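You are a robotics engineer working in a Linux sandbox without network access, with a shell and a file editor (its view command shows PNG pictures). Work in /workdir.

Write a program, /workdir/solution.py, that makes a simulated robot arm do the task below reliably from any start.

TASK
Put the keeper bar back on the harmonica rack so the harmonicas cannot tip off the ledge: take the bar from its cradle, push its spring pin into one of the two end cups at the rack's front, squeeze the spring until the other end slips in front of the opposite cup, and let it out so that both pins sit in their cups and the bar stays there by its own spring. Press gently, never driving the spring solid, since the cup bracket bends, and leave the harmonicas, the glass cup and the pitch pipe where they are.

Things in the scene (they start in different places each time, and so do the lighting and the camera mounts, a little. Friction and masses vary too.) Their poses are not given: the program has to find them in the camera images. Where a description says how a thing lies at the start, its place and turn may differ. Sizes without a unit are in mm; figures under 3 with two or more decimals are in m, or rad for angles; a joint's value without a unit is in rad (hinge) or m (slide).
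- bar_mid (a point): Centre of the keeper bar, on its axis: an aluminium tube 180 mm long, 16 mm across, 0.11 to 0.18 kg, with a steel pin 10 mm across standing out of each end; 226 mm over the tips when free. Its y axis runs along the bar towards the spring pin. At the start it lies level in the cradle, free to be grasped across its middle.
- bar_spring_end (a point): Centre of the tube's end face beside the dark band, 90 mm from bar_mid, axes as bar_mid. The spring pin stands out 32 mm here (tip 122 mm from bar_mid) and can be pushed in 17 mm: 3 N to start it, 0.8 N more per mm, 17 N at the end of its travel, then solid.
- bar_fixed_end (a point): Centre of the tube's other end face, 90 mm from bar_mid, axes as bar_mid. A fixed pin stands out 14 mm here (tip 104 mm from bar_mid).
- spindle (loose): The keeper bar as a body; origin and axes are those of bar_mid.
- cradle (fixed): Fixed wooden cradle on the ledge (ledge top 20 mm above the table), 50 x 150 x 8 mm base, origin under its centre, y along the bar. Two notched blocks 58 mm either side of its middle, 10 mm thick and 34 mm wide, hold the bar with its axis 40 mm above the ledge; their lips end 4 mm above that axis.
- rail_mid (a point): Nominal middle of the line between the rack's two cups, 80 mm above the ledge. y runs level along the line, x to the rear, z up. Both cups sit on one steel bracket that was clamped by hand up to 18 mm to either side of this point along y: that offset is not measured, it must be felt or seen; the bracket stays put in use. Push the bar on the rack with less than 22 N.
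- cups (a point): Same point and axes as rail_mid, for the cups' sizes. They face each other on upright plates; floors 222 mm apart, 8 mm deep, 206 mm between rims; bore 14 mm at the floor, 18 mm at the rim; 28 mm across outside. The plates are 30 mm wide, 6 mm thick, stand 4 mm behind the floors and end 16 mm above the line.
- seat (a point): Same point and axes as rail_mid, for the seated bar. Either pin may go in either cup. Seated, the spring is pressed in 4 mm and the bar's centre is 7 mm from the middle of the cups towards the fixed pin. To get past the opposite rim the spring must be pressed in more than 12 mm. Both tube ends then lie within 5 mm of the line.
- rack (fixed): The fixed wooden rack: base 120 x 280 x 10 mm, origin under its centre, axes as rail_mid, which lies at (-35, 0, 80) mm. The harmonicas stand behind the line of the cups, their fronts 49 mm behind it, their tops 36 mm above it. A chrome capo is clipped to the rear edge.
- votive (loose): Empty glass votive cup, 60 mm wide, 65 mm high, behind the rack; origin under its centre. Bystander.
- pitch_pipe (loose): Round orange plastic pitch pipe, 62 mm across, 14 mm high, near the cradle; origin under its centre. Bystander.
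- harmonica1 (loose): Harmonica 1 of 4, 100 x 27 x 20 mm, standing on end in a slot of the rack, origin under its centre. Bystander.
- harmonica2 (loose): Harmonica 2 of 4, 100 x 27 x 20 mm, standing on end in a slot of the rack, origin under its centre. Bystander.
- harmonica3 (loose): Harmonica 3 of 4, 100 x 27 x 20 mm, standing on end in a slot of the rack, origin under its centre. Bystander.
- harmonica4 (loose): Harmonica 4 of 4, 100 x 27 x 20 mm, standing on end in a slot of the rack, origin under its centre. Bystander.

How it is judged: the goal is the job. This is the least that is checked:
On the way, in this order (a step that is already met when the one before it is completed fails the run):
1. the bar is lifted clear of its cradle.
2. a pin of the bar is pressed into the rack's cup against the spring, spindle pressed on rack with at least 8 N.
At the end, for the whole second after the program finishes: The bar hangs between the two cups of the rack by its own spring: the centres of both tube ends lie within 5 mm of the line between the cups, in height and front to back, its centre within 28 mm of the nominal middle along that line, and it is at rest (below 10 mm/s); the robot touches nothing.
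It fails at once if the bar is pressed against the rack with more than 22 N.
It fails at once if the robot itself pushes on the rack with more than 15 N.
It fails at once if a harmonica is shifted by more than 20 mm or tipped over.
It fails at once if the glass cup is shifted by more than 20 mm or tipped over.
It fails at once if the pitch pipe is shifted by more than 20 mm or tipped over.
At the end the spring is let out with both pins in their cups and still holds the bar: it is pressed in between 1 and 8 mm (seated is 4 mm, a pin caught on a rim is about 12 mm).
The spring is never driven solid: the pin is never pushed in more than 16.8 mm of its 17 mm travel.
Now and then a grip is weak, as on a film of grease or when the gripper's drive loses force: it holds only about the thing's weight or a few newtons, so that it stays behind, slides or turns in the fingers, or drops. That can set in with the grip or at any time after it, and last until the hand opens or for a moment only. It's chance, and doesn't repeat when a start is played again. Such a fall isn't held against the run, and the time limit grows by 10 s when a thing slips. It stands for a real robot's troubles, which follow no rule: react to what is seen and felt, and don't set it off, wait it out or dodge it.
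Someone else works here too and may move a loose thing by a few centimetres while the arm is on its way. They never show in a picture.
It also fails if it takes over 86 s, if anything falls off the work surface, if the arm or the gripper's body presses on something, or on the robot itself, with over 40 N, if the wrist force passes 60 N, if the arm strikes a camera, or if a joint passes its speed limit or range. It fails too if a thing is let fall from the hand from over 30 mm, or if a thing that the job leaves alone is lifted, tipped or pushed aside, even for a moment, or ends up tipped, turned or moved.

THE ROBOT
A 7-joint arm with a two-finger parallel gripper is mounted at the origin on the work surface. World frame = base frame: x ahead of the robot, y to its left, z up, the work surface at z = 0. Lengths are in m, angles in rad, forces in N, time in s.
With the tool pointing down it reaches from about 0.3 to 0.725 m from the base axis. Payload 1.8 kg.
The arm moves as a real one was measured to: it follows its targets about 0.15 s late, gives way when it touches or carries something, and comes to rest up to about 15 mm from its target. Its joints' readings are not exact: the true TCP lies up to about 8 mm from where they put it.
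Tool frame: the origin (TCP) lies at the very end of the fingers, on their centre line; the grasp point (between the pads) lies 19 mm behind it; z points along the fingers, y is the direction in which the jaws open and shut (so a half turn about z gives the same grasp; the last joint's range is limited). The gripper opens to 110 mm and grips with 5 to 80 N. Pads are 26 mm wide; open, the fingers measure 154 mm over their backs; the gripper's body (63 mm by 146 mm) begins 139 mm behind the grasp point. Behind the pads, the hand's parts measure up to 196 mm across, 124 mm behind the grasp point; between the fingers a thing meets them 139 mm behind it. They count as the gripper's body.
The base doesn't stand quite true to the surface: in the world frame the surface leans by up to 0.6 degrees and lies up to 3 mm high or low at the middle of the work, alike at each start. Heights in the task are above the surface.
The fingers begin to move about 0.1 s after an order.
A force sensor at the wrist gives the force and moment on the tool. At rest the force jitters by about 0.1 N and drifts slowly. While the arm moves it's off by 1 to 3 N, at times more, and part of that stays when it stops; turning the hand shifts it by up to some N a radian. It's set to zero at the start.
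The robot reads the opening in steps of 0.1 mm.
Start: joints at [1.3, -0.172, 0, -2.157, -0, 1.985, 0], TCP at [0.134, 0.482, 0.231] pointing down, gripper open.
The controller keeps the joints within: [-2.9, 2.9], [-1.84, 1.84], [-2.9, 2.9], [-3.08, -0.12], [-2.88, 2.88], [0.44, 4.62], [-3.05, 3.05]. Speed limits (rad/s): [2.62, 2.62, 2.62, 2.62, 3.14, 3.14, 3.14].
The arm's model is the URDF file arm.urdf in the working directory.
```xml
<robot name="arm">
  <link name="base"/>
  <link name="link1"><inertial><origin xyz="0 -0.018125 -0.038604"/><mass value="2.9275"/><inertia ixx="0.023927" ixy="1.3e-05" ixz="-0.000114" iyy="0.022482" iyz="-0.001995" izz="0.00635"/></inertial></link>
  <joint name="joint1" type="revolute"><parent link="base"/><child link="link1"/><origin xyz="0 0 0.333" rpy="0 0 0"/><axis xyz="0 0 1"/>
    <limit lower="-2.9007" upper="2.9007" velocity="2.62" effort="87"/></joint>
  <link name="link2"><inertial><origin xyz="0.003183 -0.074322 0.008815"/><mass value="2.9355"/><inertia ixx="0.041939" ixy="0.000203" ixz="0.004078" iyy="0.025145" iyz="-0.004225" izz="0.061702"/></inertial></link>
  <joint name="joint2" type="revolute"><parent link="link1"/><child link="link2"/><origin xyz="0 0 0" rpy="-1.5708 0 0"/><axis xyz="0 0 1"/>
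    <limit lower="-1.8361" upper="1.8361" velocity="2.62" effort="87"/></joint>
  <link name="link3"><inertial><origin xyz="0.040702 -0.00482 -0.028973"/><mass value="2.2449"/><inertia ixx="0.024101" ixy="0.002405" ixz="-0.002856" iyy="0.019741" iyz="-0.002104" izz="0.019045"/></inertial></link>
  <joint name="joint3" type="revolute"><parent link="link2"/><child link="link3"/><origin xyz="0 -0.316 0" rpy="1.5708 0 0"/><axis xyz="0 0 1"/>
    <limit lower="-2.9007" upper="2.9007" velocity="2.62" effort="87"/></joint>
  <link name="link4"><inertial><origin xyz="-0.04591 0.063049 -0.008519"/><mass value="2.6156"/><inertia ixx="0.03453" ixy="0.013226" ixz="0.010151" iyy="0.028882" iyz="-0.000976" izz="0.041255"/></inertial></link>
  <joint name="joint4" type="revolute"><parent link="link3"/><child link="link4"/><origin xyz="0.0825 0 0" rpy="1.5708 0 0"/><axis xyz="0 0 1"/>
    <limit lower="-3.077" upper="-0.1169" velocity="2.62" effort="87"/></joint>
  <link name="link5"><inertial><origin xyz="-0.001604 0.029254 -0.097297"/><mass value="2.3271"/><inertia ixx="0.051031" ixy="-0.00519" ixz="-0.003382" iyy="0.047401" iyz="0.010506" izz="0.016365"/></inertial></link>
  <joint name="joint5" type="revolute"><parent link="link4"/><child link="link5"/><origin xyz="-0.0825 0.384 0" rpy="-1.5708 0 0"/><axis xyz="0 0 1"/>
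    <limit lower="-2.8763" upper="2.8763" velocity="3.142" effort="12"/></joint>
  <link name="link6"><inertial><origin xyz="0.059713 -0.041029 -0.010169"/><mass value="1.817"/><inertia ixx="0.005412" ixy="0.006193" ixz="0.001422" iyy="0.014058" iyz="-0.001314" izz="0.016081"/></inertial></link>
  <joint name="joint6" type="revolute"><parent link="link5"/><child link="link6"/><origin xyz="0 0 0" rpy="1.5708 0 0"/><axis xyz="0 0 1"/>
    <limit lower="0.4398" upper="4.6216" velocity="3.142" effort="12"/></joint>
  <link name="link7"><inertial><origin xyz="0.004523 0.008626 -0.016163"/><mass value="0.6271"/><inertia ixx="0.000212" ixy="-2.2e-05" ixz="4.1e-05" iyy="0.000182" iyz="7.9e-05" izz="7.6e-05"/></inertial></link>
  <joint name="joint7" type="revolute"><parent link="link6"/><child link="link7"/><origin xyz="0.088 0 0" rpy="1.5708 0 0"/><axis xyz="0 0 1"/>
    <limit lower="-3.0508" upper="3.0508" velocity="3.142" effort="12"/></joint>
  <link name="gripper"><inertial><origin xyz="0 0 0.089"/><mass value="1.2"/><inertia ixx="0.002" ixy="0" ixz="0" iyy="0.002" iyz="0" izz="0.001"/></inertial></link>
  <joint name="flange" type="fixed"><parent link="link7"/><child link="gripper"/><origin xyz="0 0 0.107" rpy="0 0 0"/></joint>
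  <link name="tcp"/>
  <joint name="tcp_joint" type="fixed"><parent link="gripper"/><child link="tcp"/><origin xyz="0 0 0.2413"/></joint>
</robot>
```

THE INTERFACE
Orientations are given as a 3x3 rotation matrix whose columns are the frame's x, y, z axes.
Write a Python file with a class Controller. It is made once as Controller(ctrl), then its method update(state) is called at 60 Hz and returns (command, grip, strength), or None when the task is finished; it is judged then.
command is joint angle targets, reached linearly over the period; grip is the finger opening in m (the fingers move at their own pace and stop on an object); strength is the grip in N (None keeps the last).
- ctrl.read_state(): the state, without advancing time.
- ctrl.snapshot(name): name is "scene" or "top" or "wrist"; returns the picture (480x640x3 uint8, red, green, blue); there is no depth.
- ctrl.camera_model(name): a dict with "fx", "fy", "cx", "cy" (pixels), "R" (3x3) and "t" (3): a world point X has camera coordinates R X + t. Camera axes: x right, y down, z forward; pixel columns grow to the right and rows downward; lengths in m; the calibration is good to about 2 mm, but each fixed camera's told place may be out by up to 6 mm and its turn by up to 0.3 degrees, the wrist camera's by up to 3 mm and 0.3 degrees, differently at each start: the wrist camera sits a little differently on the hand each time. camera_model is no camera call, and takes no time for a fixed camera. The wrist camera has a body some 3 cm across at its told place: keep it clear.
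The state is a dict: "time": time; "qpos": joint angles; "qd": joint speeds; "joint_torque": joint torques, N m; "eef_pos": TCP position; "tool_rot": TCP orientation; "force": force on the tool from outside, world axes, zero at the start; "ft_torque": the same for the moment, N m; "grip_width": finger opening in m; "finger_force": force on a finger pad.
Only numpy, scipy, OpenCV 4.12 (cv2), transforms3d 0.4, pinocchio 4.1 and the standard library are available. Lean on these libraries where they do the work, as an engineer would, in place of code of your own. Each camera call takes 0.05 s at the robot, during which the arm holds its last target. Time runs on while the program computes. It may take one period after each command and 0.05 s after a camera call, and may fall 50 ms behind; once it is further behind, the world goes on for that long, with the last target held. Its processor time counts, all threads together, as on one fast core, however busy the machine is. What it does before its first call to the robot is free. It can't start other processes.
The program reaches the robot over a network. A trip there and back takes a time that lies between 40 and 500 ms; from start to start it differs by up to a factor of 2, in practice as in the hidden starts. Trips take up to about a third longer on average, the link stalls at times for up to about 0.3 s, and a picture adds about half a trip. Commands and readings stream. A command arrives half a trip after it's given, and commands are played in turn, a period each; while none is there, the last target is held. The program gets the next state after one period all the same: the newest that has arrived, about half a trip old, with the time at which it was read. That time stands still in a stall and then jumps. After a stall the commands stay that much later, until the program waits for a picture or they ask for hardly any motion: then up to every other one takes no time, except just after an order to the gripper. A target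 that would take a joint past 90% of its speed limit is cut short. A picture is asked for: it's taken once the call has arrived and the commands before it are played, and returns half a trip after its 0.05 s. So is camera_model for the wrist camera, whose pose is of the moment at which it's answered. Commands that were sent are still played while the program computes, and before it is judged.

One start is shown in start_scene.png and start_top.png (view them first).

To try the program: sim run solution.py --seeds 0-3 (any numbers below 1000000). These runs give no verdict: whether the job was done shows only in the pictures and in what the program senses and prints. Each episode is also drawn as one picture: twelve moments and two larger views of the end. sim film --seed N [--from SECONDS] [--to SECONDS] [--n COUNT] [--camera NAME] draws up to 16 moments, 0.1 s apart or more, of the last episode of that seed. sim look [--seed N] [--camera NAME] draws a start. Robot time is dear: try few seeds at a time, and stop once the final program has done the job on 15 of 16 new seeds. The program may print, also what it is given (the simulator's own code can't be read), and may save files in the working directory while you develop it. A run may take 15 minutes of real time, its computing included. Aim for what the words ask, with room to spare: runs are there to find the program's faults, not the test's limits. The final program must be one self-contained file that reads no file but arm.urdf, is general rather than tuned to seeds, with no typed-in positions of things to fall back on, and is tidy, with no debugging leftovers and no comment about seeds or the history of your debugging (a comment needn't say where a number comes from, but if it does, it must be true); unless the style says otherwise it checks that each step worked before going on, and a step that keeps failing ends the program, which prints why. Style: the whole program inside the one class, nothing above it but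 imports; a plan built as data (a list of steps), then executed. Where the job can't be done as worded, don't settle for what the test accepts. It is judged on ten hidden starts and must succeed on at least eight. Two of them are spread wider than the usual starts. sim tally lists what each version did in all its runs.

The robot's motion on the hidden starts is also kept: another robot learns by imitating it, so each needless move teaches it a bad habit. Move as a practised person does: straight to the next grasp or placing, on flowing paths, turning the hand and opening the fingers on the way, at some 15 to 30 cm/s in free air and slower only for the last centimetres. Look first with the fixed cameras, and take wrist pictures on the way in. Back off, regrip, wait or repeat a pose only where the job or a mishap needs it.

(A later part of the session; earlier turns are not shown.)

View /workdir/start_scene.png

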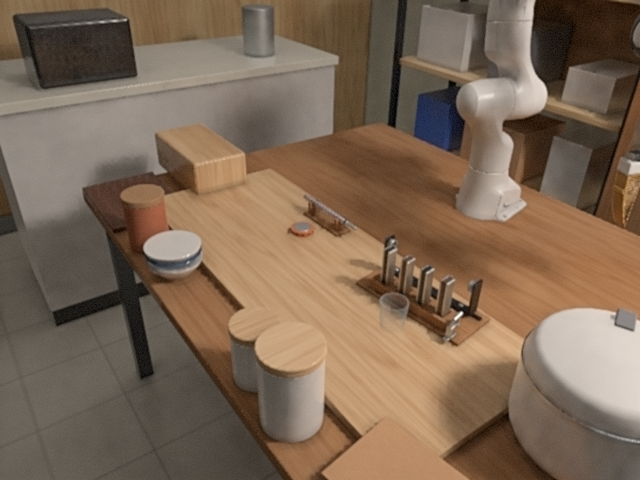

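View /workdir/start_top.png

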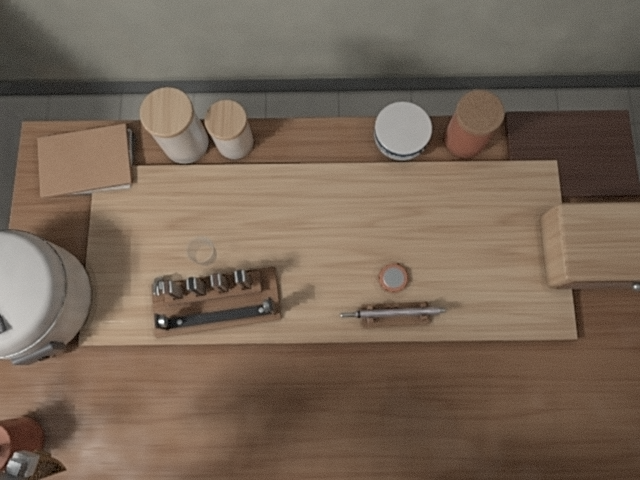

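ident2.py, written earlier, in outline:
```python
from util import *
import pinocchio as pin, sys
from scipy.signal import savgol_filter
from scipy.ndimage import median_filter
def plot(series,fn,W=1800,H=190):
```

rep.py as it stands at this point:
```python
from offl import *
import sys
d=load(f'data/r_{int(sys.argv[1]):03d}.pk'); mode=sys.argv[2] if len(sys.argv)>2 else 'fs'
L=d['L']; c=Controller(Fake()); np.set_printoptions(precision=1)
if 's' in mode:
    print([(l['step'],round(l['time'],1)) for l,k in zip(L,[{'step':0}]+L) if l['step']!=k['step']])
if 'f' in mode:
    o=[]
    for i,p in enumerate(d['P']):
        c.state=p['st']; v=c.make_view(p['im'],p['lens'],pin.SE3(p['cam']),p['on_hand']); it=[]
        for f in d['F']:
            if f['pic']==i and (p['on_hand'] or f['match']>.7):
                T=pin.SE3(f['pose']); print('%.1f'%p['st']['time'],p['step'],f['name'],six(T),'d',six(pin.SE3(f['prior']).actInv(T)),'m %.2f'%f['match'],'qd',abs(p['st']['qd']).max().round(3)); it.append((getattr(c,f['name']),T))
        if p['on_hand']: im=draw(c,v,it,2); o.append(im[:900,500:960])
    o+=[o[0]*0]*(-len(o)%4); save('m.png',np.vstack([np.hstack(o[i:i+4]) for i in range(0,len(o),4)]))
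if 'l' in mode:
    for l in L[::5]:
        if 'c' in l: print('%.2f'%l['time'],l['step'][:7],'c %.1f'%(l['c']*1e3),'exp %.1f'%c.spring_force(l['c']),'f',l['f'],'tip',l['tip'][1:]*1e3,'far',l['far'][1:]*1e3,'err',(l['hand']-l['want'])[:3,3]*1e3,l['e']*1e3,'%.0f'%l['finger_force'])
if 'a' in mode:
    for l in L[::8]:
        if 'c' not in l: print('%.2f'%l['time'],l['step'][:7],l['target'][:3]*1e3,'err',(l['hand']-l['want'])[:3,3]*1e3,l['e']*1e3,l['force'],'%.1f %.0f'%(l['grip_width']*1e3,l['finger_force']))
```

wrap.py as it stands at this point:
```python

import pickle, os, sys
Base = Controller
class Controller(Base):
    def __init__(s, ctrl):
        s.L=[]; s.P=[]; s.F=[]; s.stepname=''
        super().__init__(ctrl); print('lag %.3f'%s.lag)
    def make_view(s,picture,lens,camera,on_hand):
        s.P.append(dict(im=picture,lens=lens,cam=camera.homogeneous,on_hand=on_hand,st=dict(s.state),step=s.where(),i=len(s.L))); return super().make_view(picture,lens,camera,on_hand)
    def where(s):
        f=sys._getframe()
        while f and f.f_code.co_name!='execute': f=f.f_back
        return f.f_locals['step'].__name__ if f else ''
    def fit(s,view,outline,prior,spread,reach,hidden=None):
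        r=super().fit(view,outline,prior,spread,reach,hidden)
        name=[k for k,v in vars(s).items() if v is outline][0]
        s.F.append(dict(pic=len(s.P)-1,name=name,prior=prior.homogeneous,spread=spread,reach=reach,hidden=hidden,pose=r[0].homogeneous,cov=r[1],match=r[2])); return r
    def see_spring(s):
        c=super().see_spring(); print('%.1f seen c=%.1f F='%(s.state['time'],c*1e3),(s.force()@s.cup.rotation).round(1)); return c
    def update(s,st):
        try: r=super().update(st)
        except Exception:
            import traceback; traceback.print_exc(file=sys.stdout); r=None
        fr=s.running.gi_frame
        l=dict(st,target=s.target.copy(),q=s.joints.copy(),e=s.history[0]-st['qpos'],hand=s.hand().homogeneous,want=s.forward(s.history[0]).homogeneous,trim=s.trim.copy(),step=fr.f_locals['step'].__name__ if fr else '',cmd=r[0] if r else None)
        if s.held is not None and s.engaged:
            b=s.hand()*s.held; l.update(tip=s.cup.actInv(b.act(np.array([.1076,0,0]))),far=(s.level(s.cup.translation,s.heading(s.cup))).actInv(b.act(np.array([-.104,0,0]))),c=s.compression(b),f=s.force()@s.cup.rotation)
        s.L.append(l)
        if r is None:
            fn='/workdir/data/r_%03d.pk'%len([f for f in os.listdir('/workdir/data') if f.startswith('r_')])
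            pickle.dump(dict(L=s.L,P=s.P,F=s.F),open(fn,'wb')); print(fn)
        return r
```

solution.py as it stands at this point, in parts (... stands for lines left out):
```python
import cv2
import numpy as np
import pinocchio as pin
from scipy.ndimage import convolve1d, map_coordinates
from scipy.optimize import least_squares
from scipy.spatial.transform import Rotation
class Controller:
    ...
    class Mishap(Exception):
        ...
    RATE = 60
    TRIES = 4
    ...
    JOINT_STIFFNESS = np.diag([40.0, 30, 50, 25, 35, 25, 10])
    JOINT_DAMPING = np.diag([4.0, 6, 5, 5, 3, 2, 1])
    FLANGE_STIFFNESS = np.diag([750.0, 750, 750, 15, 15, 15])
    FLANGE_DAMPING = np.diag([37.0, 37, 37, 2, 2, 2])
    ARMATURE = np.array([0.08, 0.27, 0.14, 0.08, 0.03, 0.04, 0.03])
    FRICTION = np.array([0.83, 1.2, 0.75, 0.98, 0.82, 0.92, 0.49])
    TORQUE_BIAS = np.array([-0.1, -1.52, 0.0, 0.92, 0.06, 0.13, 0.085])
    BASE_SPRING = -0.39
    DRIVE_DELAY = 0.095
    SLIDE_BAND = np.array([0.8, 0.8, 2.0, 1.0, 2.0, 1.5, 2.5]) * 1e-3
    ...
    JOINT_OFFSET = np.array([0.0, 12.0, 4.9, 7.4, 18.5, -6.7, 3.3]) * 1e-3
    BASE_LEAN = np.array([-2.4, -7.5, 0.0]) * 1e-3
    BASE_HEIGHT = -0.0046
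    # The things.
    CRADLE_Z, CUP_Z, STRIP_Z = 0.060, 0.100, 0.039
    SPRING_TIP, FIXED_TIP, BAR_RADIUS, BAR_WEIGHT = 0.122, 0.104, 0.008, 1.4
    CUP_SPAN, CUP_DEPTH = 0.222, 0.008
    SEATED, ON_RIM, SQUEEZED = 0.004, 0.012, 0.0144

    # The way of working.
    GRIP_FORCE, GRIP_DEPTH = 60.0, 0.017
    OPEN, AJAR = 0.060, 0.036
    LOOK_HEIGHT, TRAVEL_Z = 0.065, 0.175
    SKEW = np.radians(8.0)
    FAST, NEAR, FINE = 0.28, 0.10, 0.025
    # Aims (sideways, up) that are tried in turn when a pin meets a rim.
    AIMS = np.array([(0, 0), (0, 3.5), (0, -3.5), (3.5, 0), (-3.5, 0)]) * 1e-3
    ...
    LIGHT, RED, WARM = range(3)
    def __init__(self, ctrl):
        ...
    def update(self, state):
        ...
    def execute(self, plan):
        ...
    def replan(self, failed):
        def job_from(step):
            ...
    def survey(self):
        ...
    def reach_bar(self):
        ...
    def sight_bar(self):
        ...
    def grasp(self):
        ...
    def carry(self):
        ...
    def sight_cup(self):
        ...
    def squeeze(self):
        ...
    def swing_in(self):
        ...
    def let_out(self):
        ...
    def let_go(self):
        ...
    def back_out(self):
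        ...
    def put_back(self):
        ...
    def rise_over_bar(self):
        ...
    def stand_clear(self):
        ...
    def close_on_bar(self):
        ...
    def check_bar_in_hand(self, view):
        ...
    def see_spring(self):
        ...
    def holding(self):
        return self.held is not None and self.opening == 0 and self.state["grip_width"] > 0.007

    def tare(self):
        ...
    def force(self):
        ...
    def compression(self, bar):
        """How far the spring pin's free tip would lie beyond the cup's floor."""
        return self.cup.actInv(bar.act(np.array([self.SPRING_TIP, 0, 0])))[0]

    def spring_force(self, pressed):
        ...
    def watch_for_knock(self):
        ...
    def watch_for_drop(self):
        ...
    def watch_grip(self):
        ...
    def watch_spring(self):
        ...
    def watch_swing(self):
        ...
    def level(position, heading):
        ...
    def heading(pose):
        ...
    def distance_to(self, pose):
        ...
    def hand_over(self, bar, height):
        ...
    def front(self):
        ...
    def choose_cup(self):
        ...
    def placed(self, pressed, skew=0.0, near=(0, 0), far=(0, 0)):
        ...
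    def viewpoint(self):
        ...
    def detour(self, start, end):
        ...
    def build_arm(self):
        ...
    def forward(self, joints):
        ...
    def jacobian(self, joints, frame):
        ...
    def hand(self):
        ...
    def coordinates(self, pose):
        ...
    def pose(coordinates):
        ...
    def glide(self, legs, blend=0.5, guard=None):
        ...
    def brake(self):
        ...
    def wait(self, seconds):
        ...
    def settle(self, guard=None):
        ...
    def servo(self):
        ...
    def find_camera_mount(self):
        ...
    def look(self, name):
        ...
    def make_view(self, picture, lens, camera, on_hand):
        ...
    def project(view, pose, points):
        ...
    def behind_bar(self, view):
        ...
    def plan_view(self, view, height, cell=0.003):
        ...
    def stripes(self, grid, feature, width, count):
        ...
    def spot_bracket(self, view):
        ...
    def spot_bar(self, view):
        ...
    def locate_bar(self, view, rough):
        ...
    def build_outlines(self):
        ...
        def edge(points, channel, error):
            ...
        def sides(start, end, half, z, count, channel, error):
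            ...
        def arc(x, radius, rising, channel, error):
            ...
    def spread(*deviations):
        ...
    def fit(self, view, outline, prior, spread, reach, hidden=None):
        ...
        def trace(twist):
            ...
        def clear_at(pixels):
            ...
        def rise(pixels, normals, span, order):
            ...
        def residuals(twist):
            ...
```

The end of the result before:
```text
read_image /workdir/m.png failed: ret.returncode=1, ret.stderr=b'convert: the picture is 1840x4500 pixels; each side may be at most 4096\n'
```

```bash
cd /workdir; cat > pl.py <<'E'
from ident2 import *
d=load(f'data/r_{int(sys.argv[1]):03d}.pk'); lo,hi=map(float,sys.argv[2:4]); L=[l for l in d['L'] if lo<l['time']<hi]; t=np.array([l['time'] for l in L]); g=lambda k,z=0:np.array([l.get(k,z) for l in L])
plot([('finger',t,[g('finger_force')]),('width',t,[g('grip_width').clip(0,.02)*1e3]),('z',t,[g('hand')[:,2,3],g('target')[:,2]]),('F',t,list(g('force').T)),('M',t,list(g('ft_torque').T)),('c',t,[g('c').clip(-.02,.02)*1e3])],'m.png',H=160)
E
python pl.py 0 33 68
```

View /workdir/m.png

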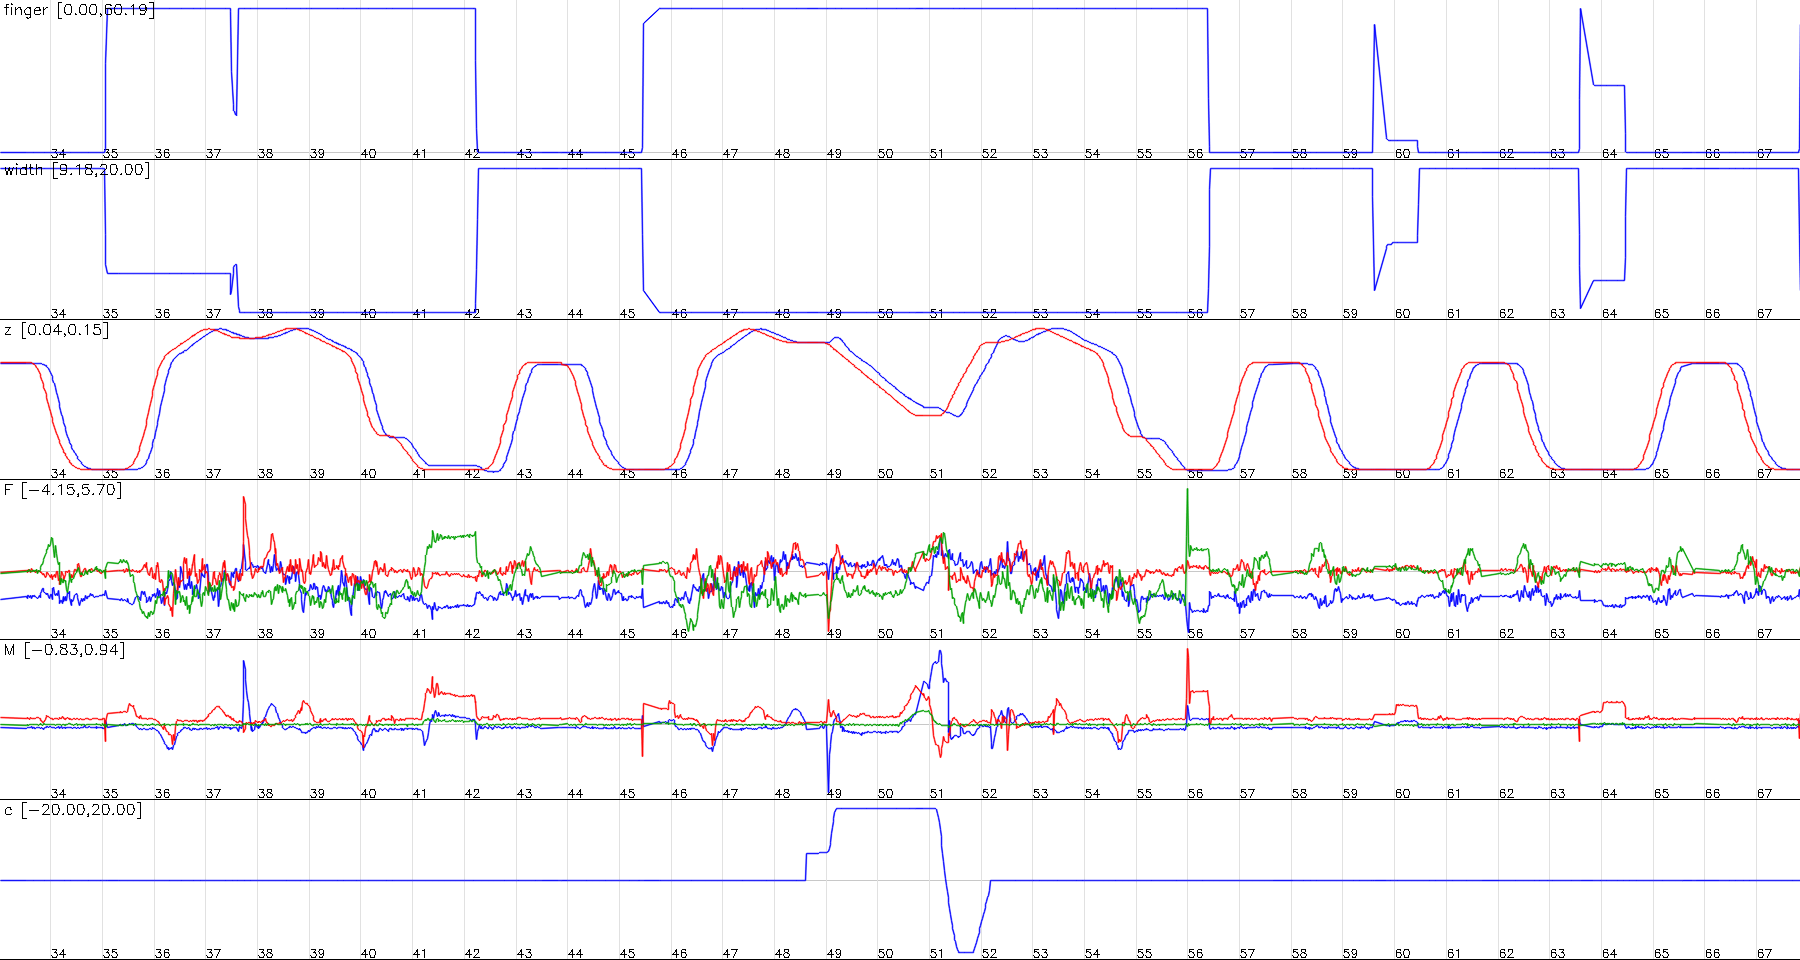

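```bash
cd /workdir; python - <<'E'
s=open('solution.py').read()
s=s.replace('''        """How far the spring pin's free tip would lie beyond the cup's floor."""
        return self.cup.actInv(bar.act(np.array([self.SPRING_TIP, 0, 0])))[0]
''','''        """How far the spring pin's free tip would lie beyond the cup's floor; below 0 off the cup."""
        tip = self.cup.actInv(bar.act(np.array([self.SPRING_TIP, 0, 0])))
        return tip[0] if np.linalg.norm(tip[1:]) < 0.014 else min(tip[0], -2 * self.CUP_DEPTH)
''')
s=s.replace('self.state["grip_width"] > 0.007','self.state["grip_width"] > 0.004').replace("GRIP_DEPTH = 60.0","GRIP_DEPTH = 50.0")
open('solution.py','w').write(s)
s=open('rep.py').read()
s=s.replace("o+=[o[0]*0]","o=o[-12:]; o+=[o[0]*0]").replace("if 'c' in l: print","if 'c' in l and l['step']!='back_out' and l['time']<float((sys.argv+[25,25])[3]): print")
open('rep.py','w').write(s)
E
sed -i 's/^class Controller(Base):/class Controller(Base):\n    TRIES=2/' wrap.py
cat solution.py wrap.py > dev.py; sim run dev.py --seeds 0; python rep.py 1 sfl 22
```

View /workdir/m.png

```text
seed 0: ran (21.82 s, 0.82 s of it while the program computed)
  peaks (forces smoothed over 0.04 s; joint_speed as a share of its limit): {'wrist_N': 14.2, 'joint_speed': 0.32}
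  printed:
    lag 0.220
    12.7 seen c=13.3 F= [-12.7   1.5   0.1]
    15.2 seen c=6.7 F= [-7.1  2.   0.4]
    16.8 s, let_go: the bar did not stay seated
    19.9 s, survey: the bar is not to be seen
    20.2 s, survey: the bar is not to be seen
    Giving up: survey keeps failing (the bar is not to be seen).
    /workdir/data/r_001.pk
seed 0 drawn, picture: /workdir/pics/film_8_0.png
1 run
[('reach_bar', 0.2), ('sight_bar', 4.6), ('grasp', 4.7), ('carry', 6.6), ('sight_cup', 9.6), ('squeeze', 9.7), ('swing_in', 12.5), ('let_out', 14.0), ('let_go', 14.9), ('stand_clear', 16.6), ('', 19.6)]
0.4 survey bracket_outline [544.3 268.7  97.   -0.   -0.1  73. ] d [-13.8   1.   -3.   -0.   -0.1   1. ] m 0.86 qd 0.002
0.4 survey bar_outline [ 608.2 -189.6   59.6   -0.    -0.   101.2] d [-0.5 -0.3 -0.4 -0.  -0.  -0.8] m 0.99 qd 0.002
5.0 sight_bar bar_outline [ 605.8 -191.1   58.2    0.     0.   101.8] d [-1.   2.6 -1.4  0.   0.   0.6] m 0.84 qd 0.006
6.8 grasp grip_outline [ 606.1 -190.8   58.2    0.1    0.   101.7] d [ 0.2 -0.3 -0.   0.   0.  -0.1] m 0.91 qd 0.003
10.0 sight_cup grip_outline [455.5 174.8 152.   -0.    0.7  65. ] d [-0.  -0.1 -0.  -0.   0.7 -0. ] m 0.90 qd 0.005
10.0 sight_cup cup_outline [537.3 266.4  98.9   0.3  -0.1  73.6] d [-2.1  4.2  0.7  0.3 -0.1  0.6] m 1.00 qd 0.005
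12.7 squeeze tube_outline [490.3 169.   99.   -0.2  -0.1  65.7] d [-2.3  3.1  0.  -0.   0.   0. ] m 0.63 qd 0.002
12.7 squeeze plate_outline [538.4 266.9  98.8   0.3  -0.1  73.6] d [ 0.8 -0.9 -0.   0.   0.  -0. ] m 1.00 qd 0.002
15.2 let_out tube_outline [506.3 155.7  98.6   0.3   0.1  73.4] d [ 0.1 -2.3  0.   0.  -0.  -0. ] m 0.67 qd 0.001
15.2 let_out plate_outline [538.4 266.4  99.1   0.3  -0.1  73.6] d [-0.5 -0.2  0.3 -0.  -0.   0. ] m 1.00 qd 0.001
16.8 let_go tube_outline [506.8 153.1  84.    0.3   0.2  74.7] d [ -2.3  -1.3 -14.6   0.    0.1   1.2] m 0.86 qd 0.002
10.04 squeeze c -16.0 exp 0.0 f [ 0.1 -0.1  0.2] tip [36.9 52.9] far [68.1 53.1] err [-0.1 -0.6 -0. ] [ 0.8  1.2  0.1  1.6  0.5 -0.6  0.7] 50
10.12 squeeze c -16.0 exp 0.0 f [ 0.2 -0.2  0.1] tip [36.9 52.9] far [68.1 53.1] err [-0.1 -0.6 -0.1] [ 0.8  1.   0.1  1.4  0.5 -0.6  0.7] 50
10.21 squeeze c -16.0 exp 0.0 f [ 0.2 -0.1  0.1] tip [36.9 52.8] far [68.1 53.1] err [-0.1 -0.6 -0.1] [ 0.8  0.8  0.1  1.3  0.5 -0.6  0.7] 50
10.29 squeeze c -16.0 exp 0.0 f [-0.  -0.2  0.3] tip [36.9 52.8] far [68.1 53. ] err [-0.1 -0.6 -0.1] [ 0.7  0.8  0.1  1.2  0.5 -0.5  0.6] 50
10.37 squeeze c -16.0 exp 0.0 f [0.4 0.3 0.7] tip [36.8 52.2] far [68.1 52.6] err [-0.5  0.1  0.4] [-0.9  0.9  0.1 -0.3  0.5  2.  -1.8] 50
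10.46 squeeze c -16.0 exp 0.0 f [1.5 0.4 1. ] tip [35.  49.1] far [66.4 49.5] err [-0.6  1.1  0.9] [-2.9  0.4  0.1 -2.6  0.5  4.4 -5.3] 50
10.54 squeeze c -16.0 exp 0.0 f [ 0.8 -0.6  1.1] tip [31.3 42.7] far [62.3 43. ] err [-0.3  1.6  1.1] [-3.7  0.3  0.1 -3.1  0.5  4.2 -6.3] 50
10.62 squeeze c -16.0 exp 0.0 f [-0.1 -0.9  0.2] tip [26.7 34.3] far [57.3 34.6] err [-0.2  1.2  0.6] [-2.6 -0.2  0.1 -2.3  0.4  2.9 -5.1] 50
10.71 squeeze c -16.0 exp 0.0 f [-0.9 -0.6  0.4] tip [22.1 26.1] far [52.3 26.4] err [-0.2  0.4  0.1] [-1.1 -0.6  0.1 -1.3  0.4  1.8 -3.4] 50
10.79 squeeze c -17.2 exp 0.0 f [-1.8  0.3 -0.1] tip [18.1 19.3] far [47.9 19.5] err [-0.3 -0.3 -0.1] [ 0.1 -0.3  0.1 -0.4  0.4  1.4 -2. ] 50
10.88 squeeze c -18.6 exp 0.0 f [-0.7 -0.1 -0.1] tip [14.7 13.8] far [44.4 13.9] err [-0.5 -0.4 -0.2] [ 0.2  1.1  0.1  1.9  0.3 -0.5 -1.7] 50
10.96 squeeze c -18.1 exp 0.0 f [ 0.3 -0.5 -0.2] tip [11.9  9.2] far [41.6  9.2] err [-1.  -0.  -0.1] [-0.8  2.6  0.1  3.4  0.3 -0.8 -2.5] 50
11.04 squeeze c -17.2 exp 0.0 f [ 0.1 -0.5  0.1] tip [8.7 5.1] far [38.4  5.1] err [-1.   0.3  0.3] [-1.4  3.   0.1  3.   0.2 -0.3 -2.9] 50
11.12 squeeze c -16.2 exp 0.0 f [-0.3 -0.3 -0.3] tip [5.9 1.9] far [35.6  1.8] err [-0.6  0.2  0.3] [-0.9  2.2  0.1  2.2  0.2 -0.5 -2.4] 50
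11.21 squeeze c -14.9 exp 0.0 f [ 0.4 -0.1 -0.6] tip [4.3 0.3] far [33.9  0.3] err [-0.2 -0.2  0.1] [ 0.2  1.2  0.   1.3  0.1 -0.5 -0.9] 50
11.29 squeeze c -13.2 exp 0.0 f [-0.2  0.  -0. ] tip [3.4 0.1] far [32.8  0. ] err [ 0.2 -0.7  0.1] [ 1.3  0.6  0.   0.8  0.1 -0.9  1.9] 50
11.38 squeeze c -11.0 exp 0.0 f [-0.2 -0.1  0.1] tip [3.  0.2] far [32. -0.] err [ 0.6 -0.7  0.1] [ 1.5  0.3  0.   0.6  0.1 -1.9  3.5] 50
11.46 squeeze c -8.6 exp 0.0 f [ 0.1 -0.4 -0.1] tip [2.6 0.1] far [31.5 -0.2] err [ 0.8 -0.4 -0.1] [ 1.1 -0.2  0.   0.5  0.1 -2.9  3.9] 50
11.54 squeeze c -6.3 exp 0.0 f [ 0.  -0.2 -0.3] tip [ 2.4 -0. ] far [31.1 -0.4] err [ 0.9 -0.1 -0.2] [ 0.7 -0.7  0.   0.5  0.1 -3.8  3.8] 50
11.62 squeeze c -4.0 exp 0.0 f [0.  0.  0.4] tip [ 2.1 -0.2] far [30.9 -0.5] err [ 0.9  0.  -0.4] [ 0.4 -1.1  0.   0.4  0.1 -4.1  3.5] 50
11.71 squeeze c -1.9 exp 0.0 f [ 0.1 -0.1  0.3] tip [ 1.8 -0.2] far [30.7 -0.6] err [ 0.9  0.1 -0.4] [ 0.2 -1.2  0.   0.3  0.1 -3.9  3.2] 50
11.78 squeeze c -0.1 exp 1.5 f [-0.  -0.4  0.2] tip [ 1.6 -0.2] far [30.5 -0.5] err [ 0.8 -0.1 -0.4] [ 0.5 -0.8  0.   0.7  0.1 -3.7  3.2] 50
11.88 squeeze c 2.1 exp 4.6 f [-4.5  0.5 -0.1] tip [ 1.3 -0.1] far [30.3 -0.4] err [ 0.7  0.  -0.3] [ 0.3 -0.9  0.   0.2  0.1 -2.9  2.4] 50
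11.96 squeeze c 4.2 exp 6.4 f [-5.5  0.1  0. ] tip [ 1. -0.] far [30.  -0.3] err [ 0.8  0.1 -0.2] [ 0.2 -0.7  0.   0.3  0.  -3.1  2.5] 50
12.03 squeeze c 6.4 exp 8.1 f [-6.7  0.9 -0.2] tip [0.7 0.2] far [29.7 -0.2] err [ 0.8  0.2 -0. ] [ 0.1 -0.1  0.   0.7  0.  -3.6  2.4] 50
12.12 squeeze c 9.6 exp 10.6 f [-8.   0.7  0.2] tip [0.2 0.6] far [29.1 -0. ] err [1.4 1.2 0.3] [-1.4 -0.5  0.  -0.4  0.  -4.6  1.2] 50
12.20 squeeze c 11.7 exp 12.4 f [-9.7  1.   0.4] tip [-0.   0.7] far [28.9  0.1] err [1.4 1.3 0.4] [-1.7 -0.2  0.  -0.2  0.  -4.8  0.7] 50
12.29 squeeze c 13.8 exp 14.0 f [-11.    1.6   0.1] tip [-0.3  0.6] far [28.7 -0. ] err [1.4 1.4 0.3] [-1.8 -0.7  0.  -0.6 -0.  -4.5  0.2] 50
12.38 squeeze c 15.2 exp 15.2 f [-11.9   1.8  -0. ] tip [-0.6  0.5] far [28.5 -0.1] err [1.4 1.4 0.2] [-1.8 -1.   0.  -0.8 -0.  -4.5  0.2] 50
12.46 squeeze c 16.0 exp 15.8 f [-12.5   1.9   0.2] tip [-0.7  0.5] far [28.4 -0.1] err [1.4 1.5 0.2] [-1.9 -1.2  0.  -1.  -0.  -4.4 -0. ] 50
12.77 swing_i c 13.3 exp 13.7 f [-12.8   1.4   0.2] tip [3.7 0.4] far [32.7 -0.1] err [1.3 1.4 0.2] [-1.8 -1.2  0.  -1.  -0.  -4.   0. ] 50
12.85 swing_i c 13.3 exp 13.7 f [-12.8   1.5   0.2] tip [3.7 0.4] far [32.7 -0.1] err [1.3 1.4 0.2] [-1.8 -1.2  0.  -1.  -0.  -4.   0. ] 50
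12.93 swing_i c 12.9 exp 13.3 f [-12.2   1.    0.3] tip [3.9 0.3] far [32.9 -0.1] err [1.  1.1 0.1] [-1.4 -1.2  0.  -1.  -0.  -2.8  0. ] 50
13.01 swing_i c 11.7 exp 12.4 f [-12.    1.2   0.3] tip [ 3.9 -0.1] far [33.3 -0.1] err [ 0.3  0.  -0.2] [ 0.1 -1.   0.  -0.8 -0.  -0.2 -0.3] 50
13.10 swing_i c 11.5 exp 12.2 f [-11.2   2.    0.1] tip [ 3.9 -0.2] far [33.3 -0.1] err [-0.4 -0.2 -0.2] [ 0.1  0.4  0.   0.9 -0.   0.3 -3. ] 50
13.18 swing_i c 12.2 exp 12.8 f [-11.8   2.2   0.5] tip [3.7 0. ] far [31.7  0.2] err [-1.   0.1  0.1] [-0.8  1.7  0.   1.8 -0.1  0.9 -4.3] 50
13.26 swing_i c 13.1 exp 13.5 f [-12.4   2.1   0.3] tip [3.3 0. ] far [29.6  0.3] err [-1.6  0.5  0.2] [-1.9  2.6  0.   2.5 -0.1  1.8 -5.8] 50
13.35 swing_i c 13.8 exp 14.0 f [-13.    2.    0.5] tip [ 2.7 -0.2] far [26.9  0.2] err [-2.   0.7  0. ] [-2.4  2.2  0.   2.  -0.1  3.1 -4.9] 50
13.43 swing_i c 14.2 exp 14.3 f [-13.    2.3   0.7] tip [ 2.3 -0.4] far [24.3  0.1] err [-2.4  0.7 -0.1] [-2.7  2.5  0.   2.7 -0.2  3.3 -6.1] 50
13.52 swing_i c 14.4 exp 14.5 f [-13.1   2.6   0.5] tip [ 2.2 -0.5] far [20.5  0. ] err [-2.3  0.6 -0.2] [-2.5  1.9  0.   2.1 -0.2  3.6 -3.7] 50
13.60 swing_i c 14.4 exp 14.5 f [-13.6   2.1   0. ] tip [ 2.1 -0.5] far [16.8  0. ] err [-2.2  0.6 -0.2] [-2.3  1.7  0.   2.  -0.2  3.5 -2.6] 50
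13.68 swing_i c 14.4 exp 14.5 f [-13.5   1.6   0.4] tip [ 2.1 -0.4] far [13.1  0. ] err [-2.   0.5 -0.2] [-2.1  1.6  0.   1.8 -0.3  3.3 -1.7] 50
13.77 swing_i c 14.4 exp 14.5 f [-13.8   1.8   0.8] tip [ 2.1 -0.4] far [ 9.5 -0. ] err [-2.   0.6 -0.2] [-2.1  1.5  0.   1.8 -0.3  3.1 -1.4] 50
13.85 swing_i c 14.5 exp 14.6 f [-13.8   1.7   0.5] tip [ 2.1 -0.4] far [ 6.  -0.1] err [-1.9  0.6 -0.3] [-2.1  1.5  0.   2.  -0.3  2.7 -1.2] 50
13.93 swing_i c 14.5 exp 14.6 f [-13.9   1.4   0.5] tip [ 2.  -0.5] far [ 3.  -0.1] err [-1.8  0.6 -0.3] [-2.   1.3  0.   1.9 -0.3  2.5 -0.2] 50
14.01 swing_i c 14.4 exp 14.6 f [-13.8   1.4   0.6] tip [ 2.  -0.5] far [ 1.7 -0.2] err [-1.8  0.5 -0.3] [-1.9  1.2  0.   1.9 -0.4  2.2  0.4] 50
14.10 let_out c 14.4 exp 14.5 f [-13.7   1.6   0.6] tip [ 2.  -0.5] far [ 1.6 -0.2] err [-1.7  0.5 -0.3] [-1.8  1.2  0.   1.9 -0.4  2.2  0.6] 50
14.18 let_out c 14.4 exp 14.5 f [-13.7   1.5   0.5] tip [ 2.  -0.5] far [ 1.5 -0.2] err [-1.7  0.5 -0.3] [-1.8  1.2  0.   1.9 -0.4  2.2  0.6] 50
14.27 let_out c 14.4 exp 14.5 f [-13.9   1.7   0.4] tip [ 1.9 -0.5] far [ 1.5 -0.2] err [-1.7  0.5 -0.3] [-1.7  1.2  0.   1.8 -0.4  2.2  0.6] 50
14.35 let_out c 14.3 exp 14.5 f [-13.6   1.6   0.5] tip [ 1.8 -0.4] far [ 1.5 -0.1] err [-1.6  0.5 -0.3] [-1.8  1.   0.   1.5 -0.4  2.2  0.4] 50
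14.43 let_out c 13.9 exp 14.1 f [-13.2   1.9   0.3] tip [ 1.5 -0.4] far [ 1.3 -0.1] err [-1.2  1.  -0.3] [-2.3 -0.4  0.  -0.4 -0.4  2.7 -1. ] 50
14.52 let_out c 12.2 exp 12.8 f [-11.7   1.8   0.7] tip [ 1.  -0.8] far [ 0.8 -0.4] err [-0.7  0.9 -0.6] [-2.  -2.6  0.  -2.7 -0.4  3.6 -0.6] 50
14.60 let_out c 10.6 exp 11.5 f [-7.7  2.4  0.2] tip [ 1.  -0.9] far [ 0.7 -0.5] err [-0.5  1.4 -0.7] [-2.7 -4.1  0.  -4.5 -0.5  4.4 -0.8] 50
14.68 let_out c 10.0 exp 11.0 f [-9.4  2.1  1.2] tip [ 1.2 -0.7] far [ 1.  -0.3] err [-0.4  2.8 -0.5] [-5.1 -5.1  0.  -6.4 -0.5  5.3 -3.8] 50
14.77 let_out c 7.7 exp 9.1 f [-7.8  2.7  1.8] tip [ 1.3 -0.7] far [ 1.5 -0.2] err [-1.   1.7 -0.5] [-3.5 -3.4  0.  -4.4 -0.5  5.8 -4.3] 50
14.85 let_out c 6.4 exp 8.1 f [-7.5  2.2  0.6] tip [ 1.3 -0.6] far [ 1.8 -0. ] err [-1.4  0.8 -0.3] [-2.1 -1.5  0.  -2.4 -0.5  5.9 -3.9] 50
```

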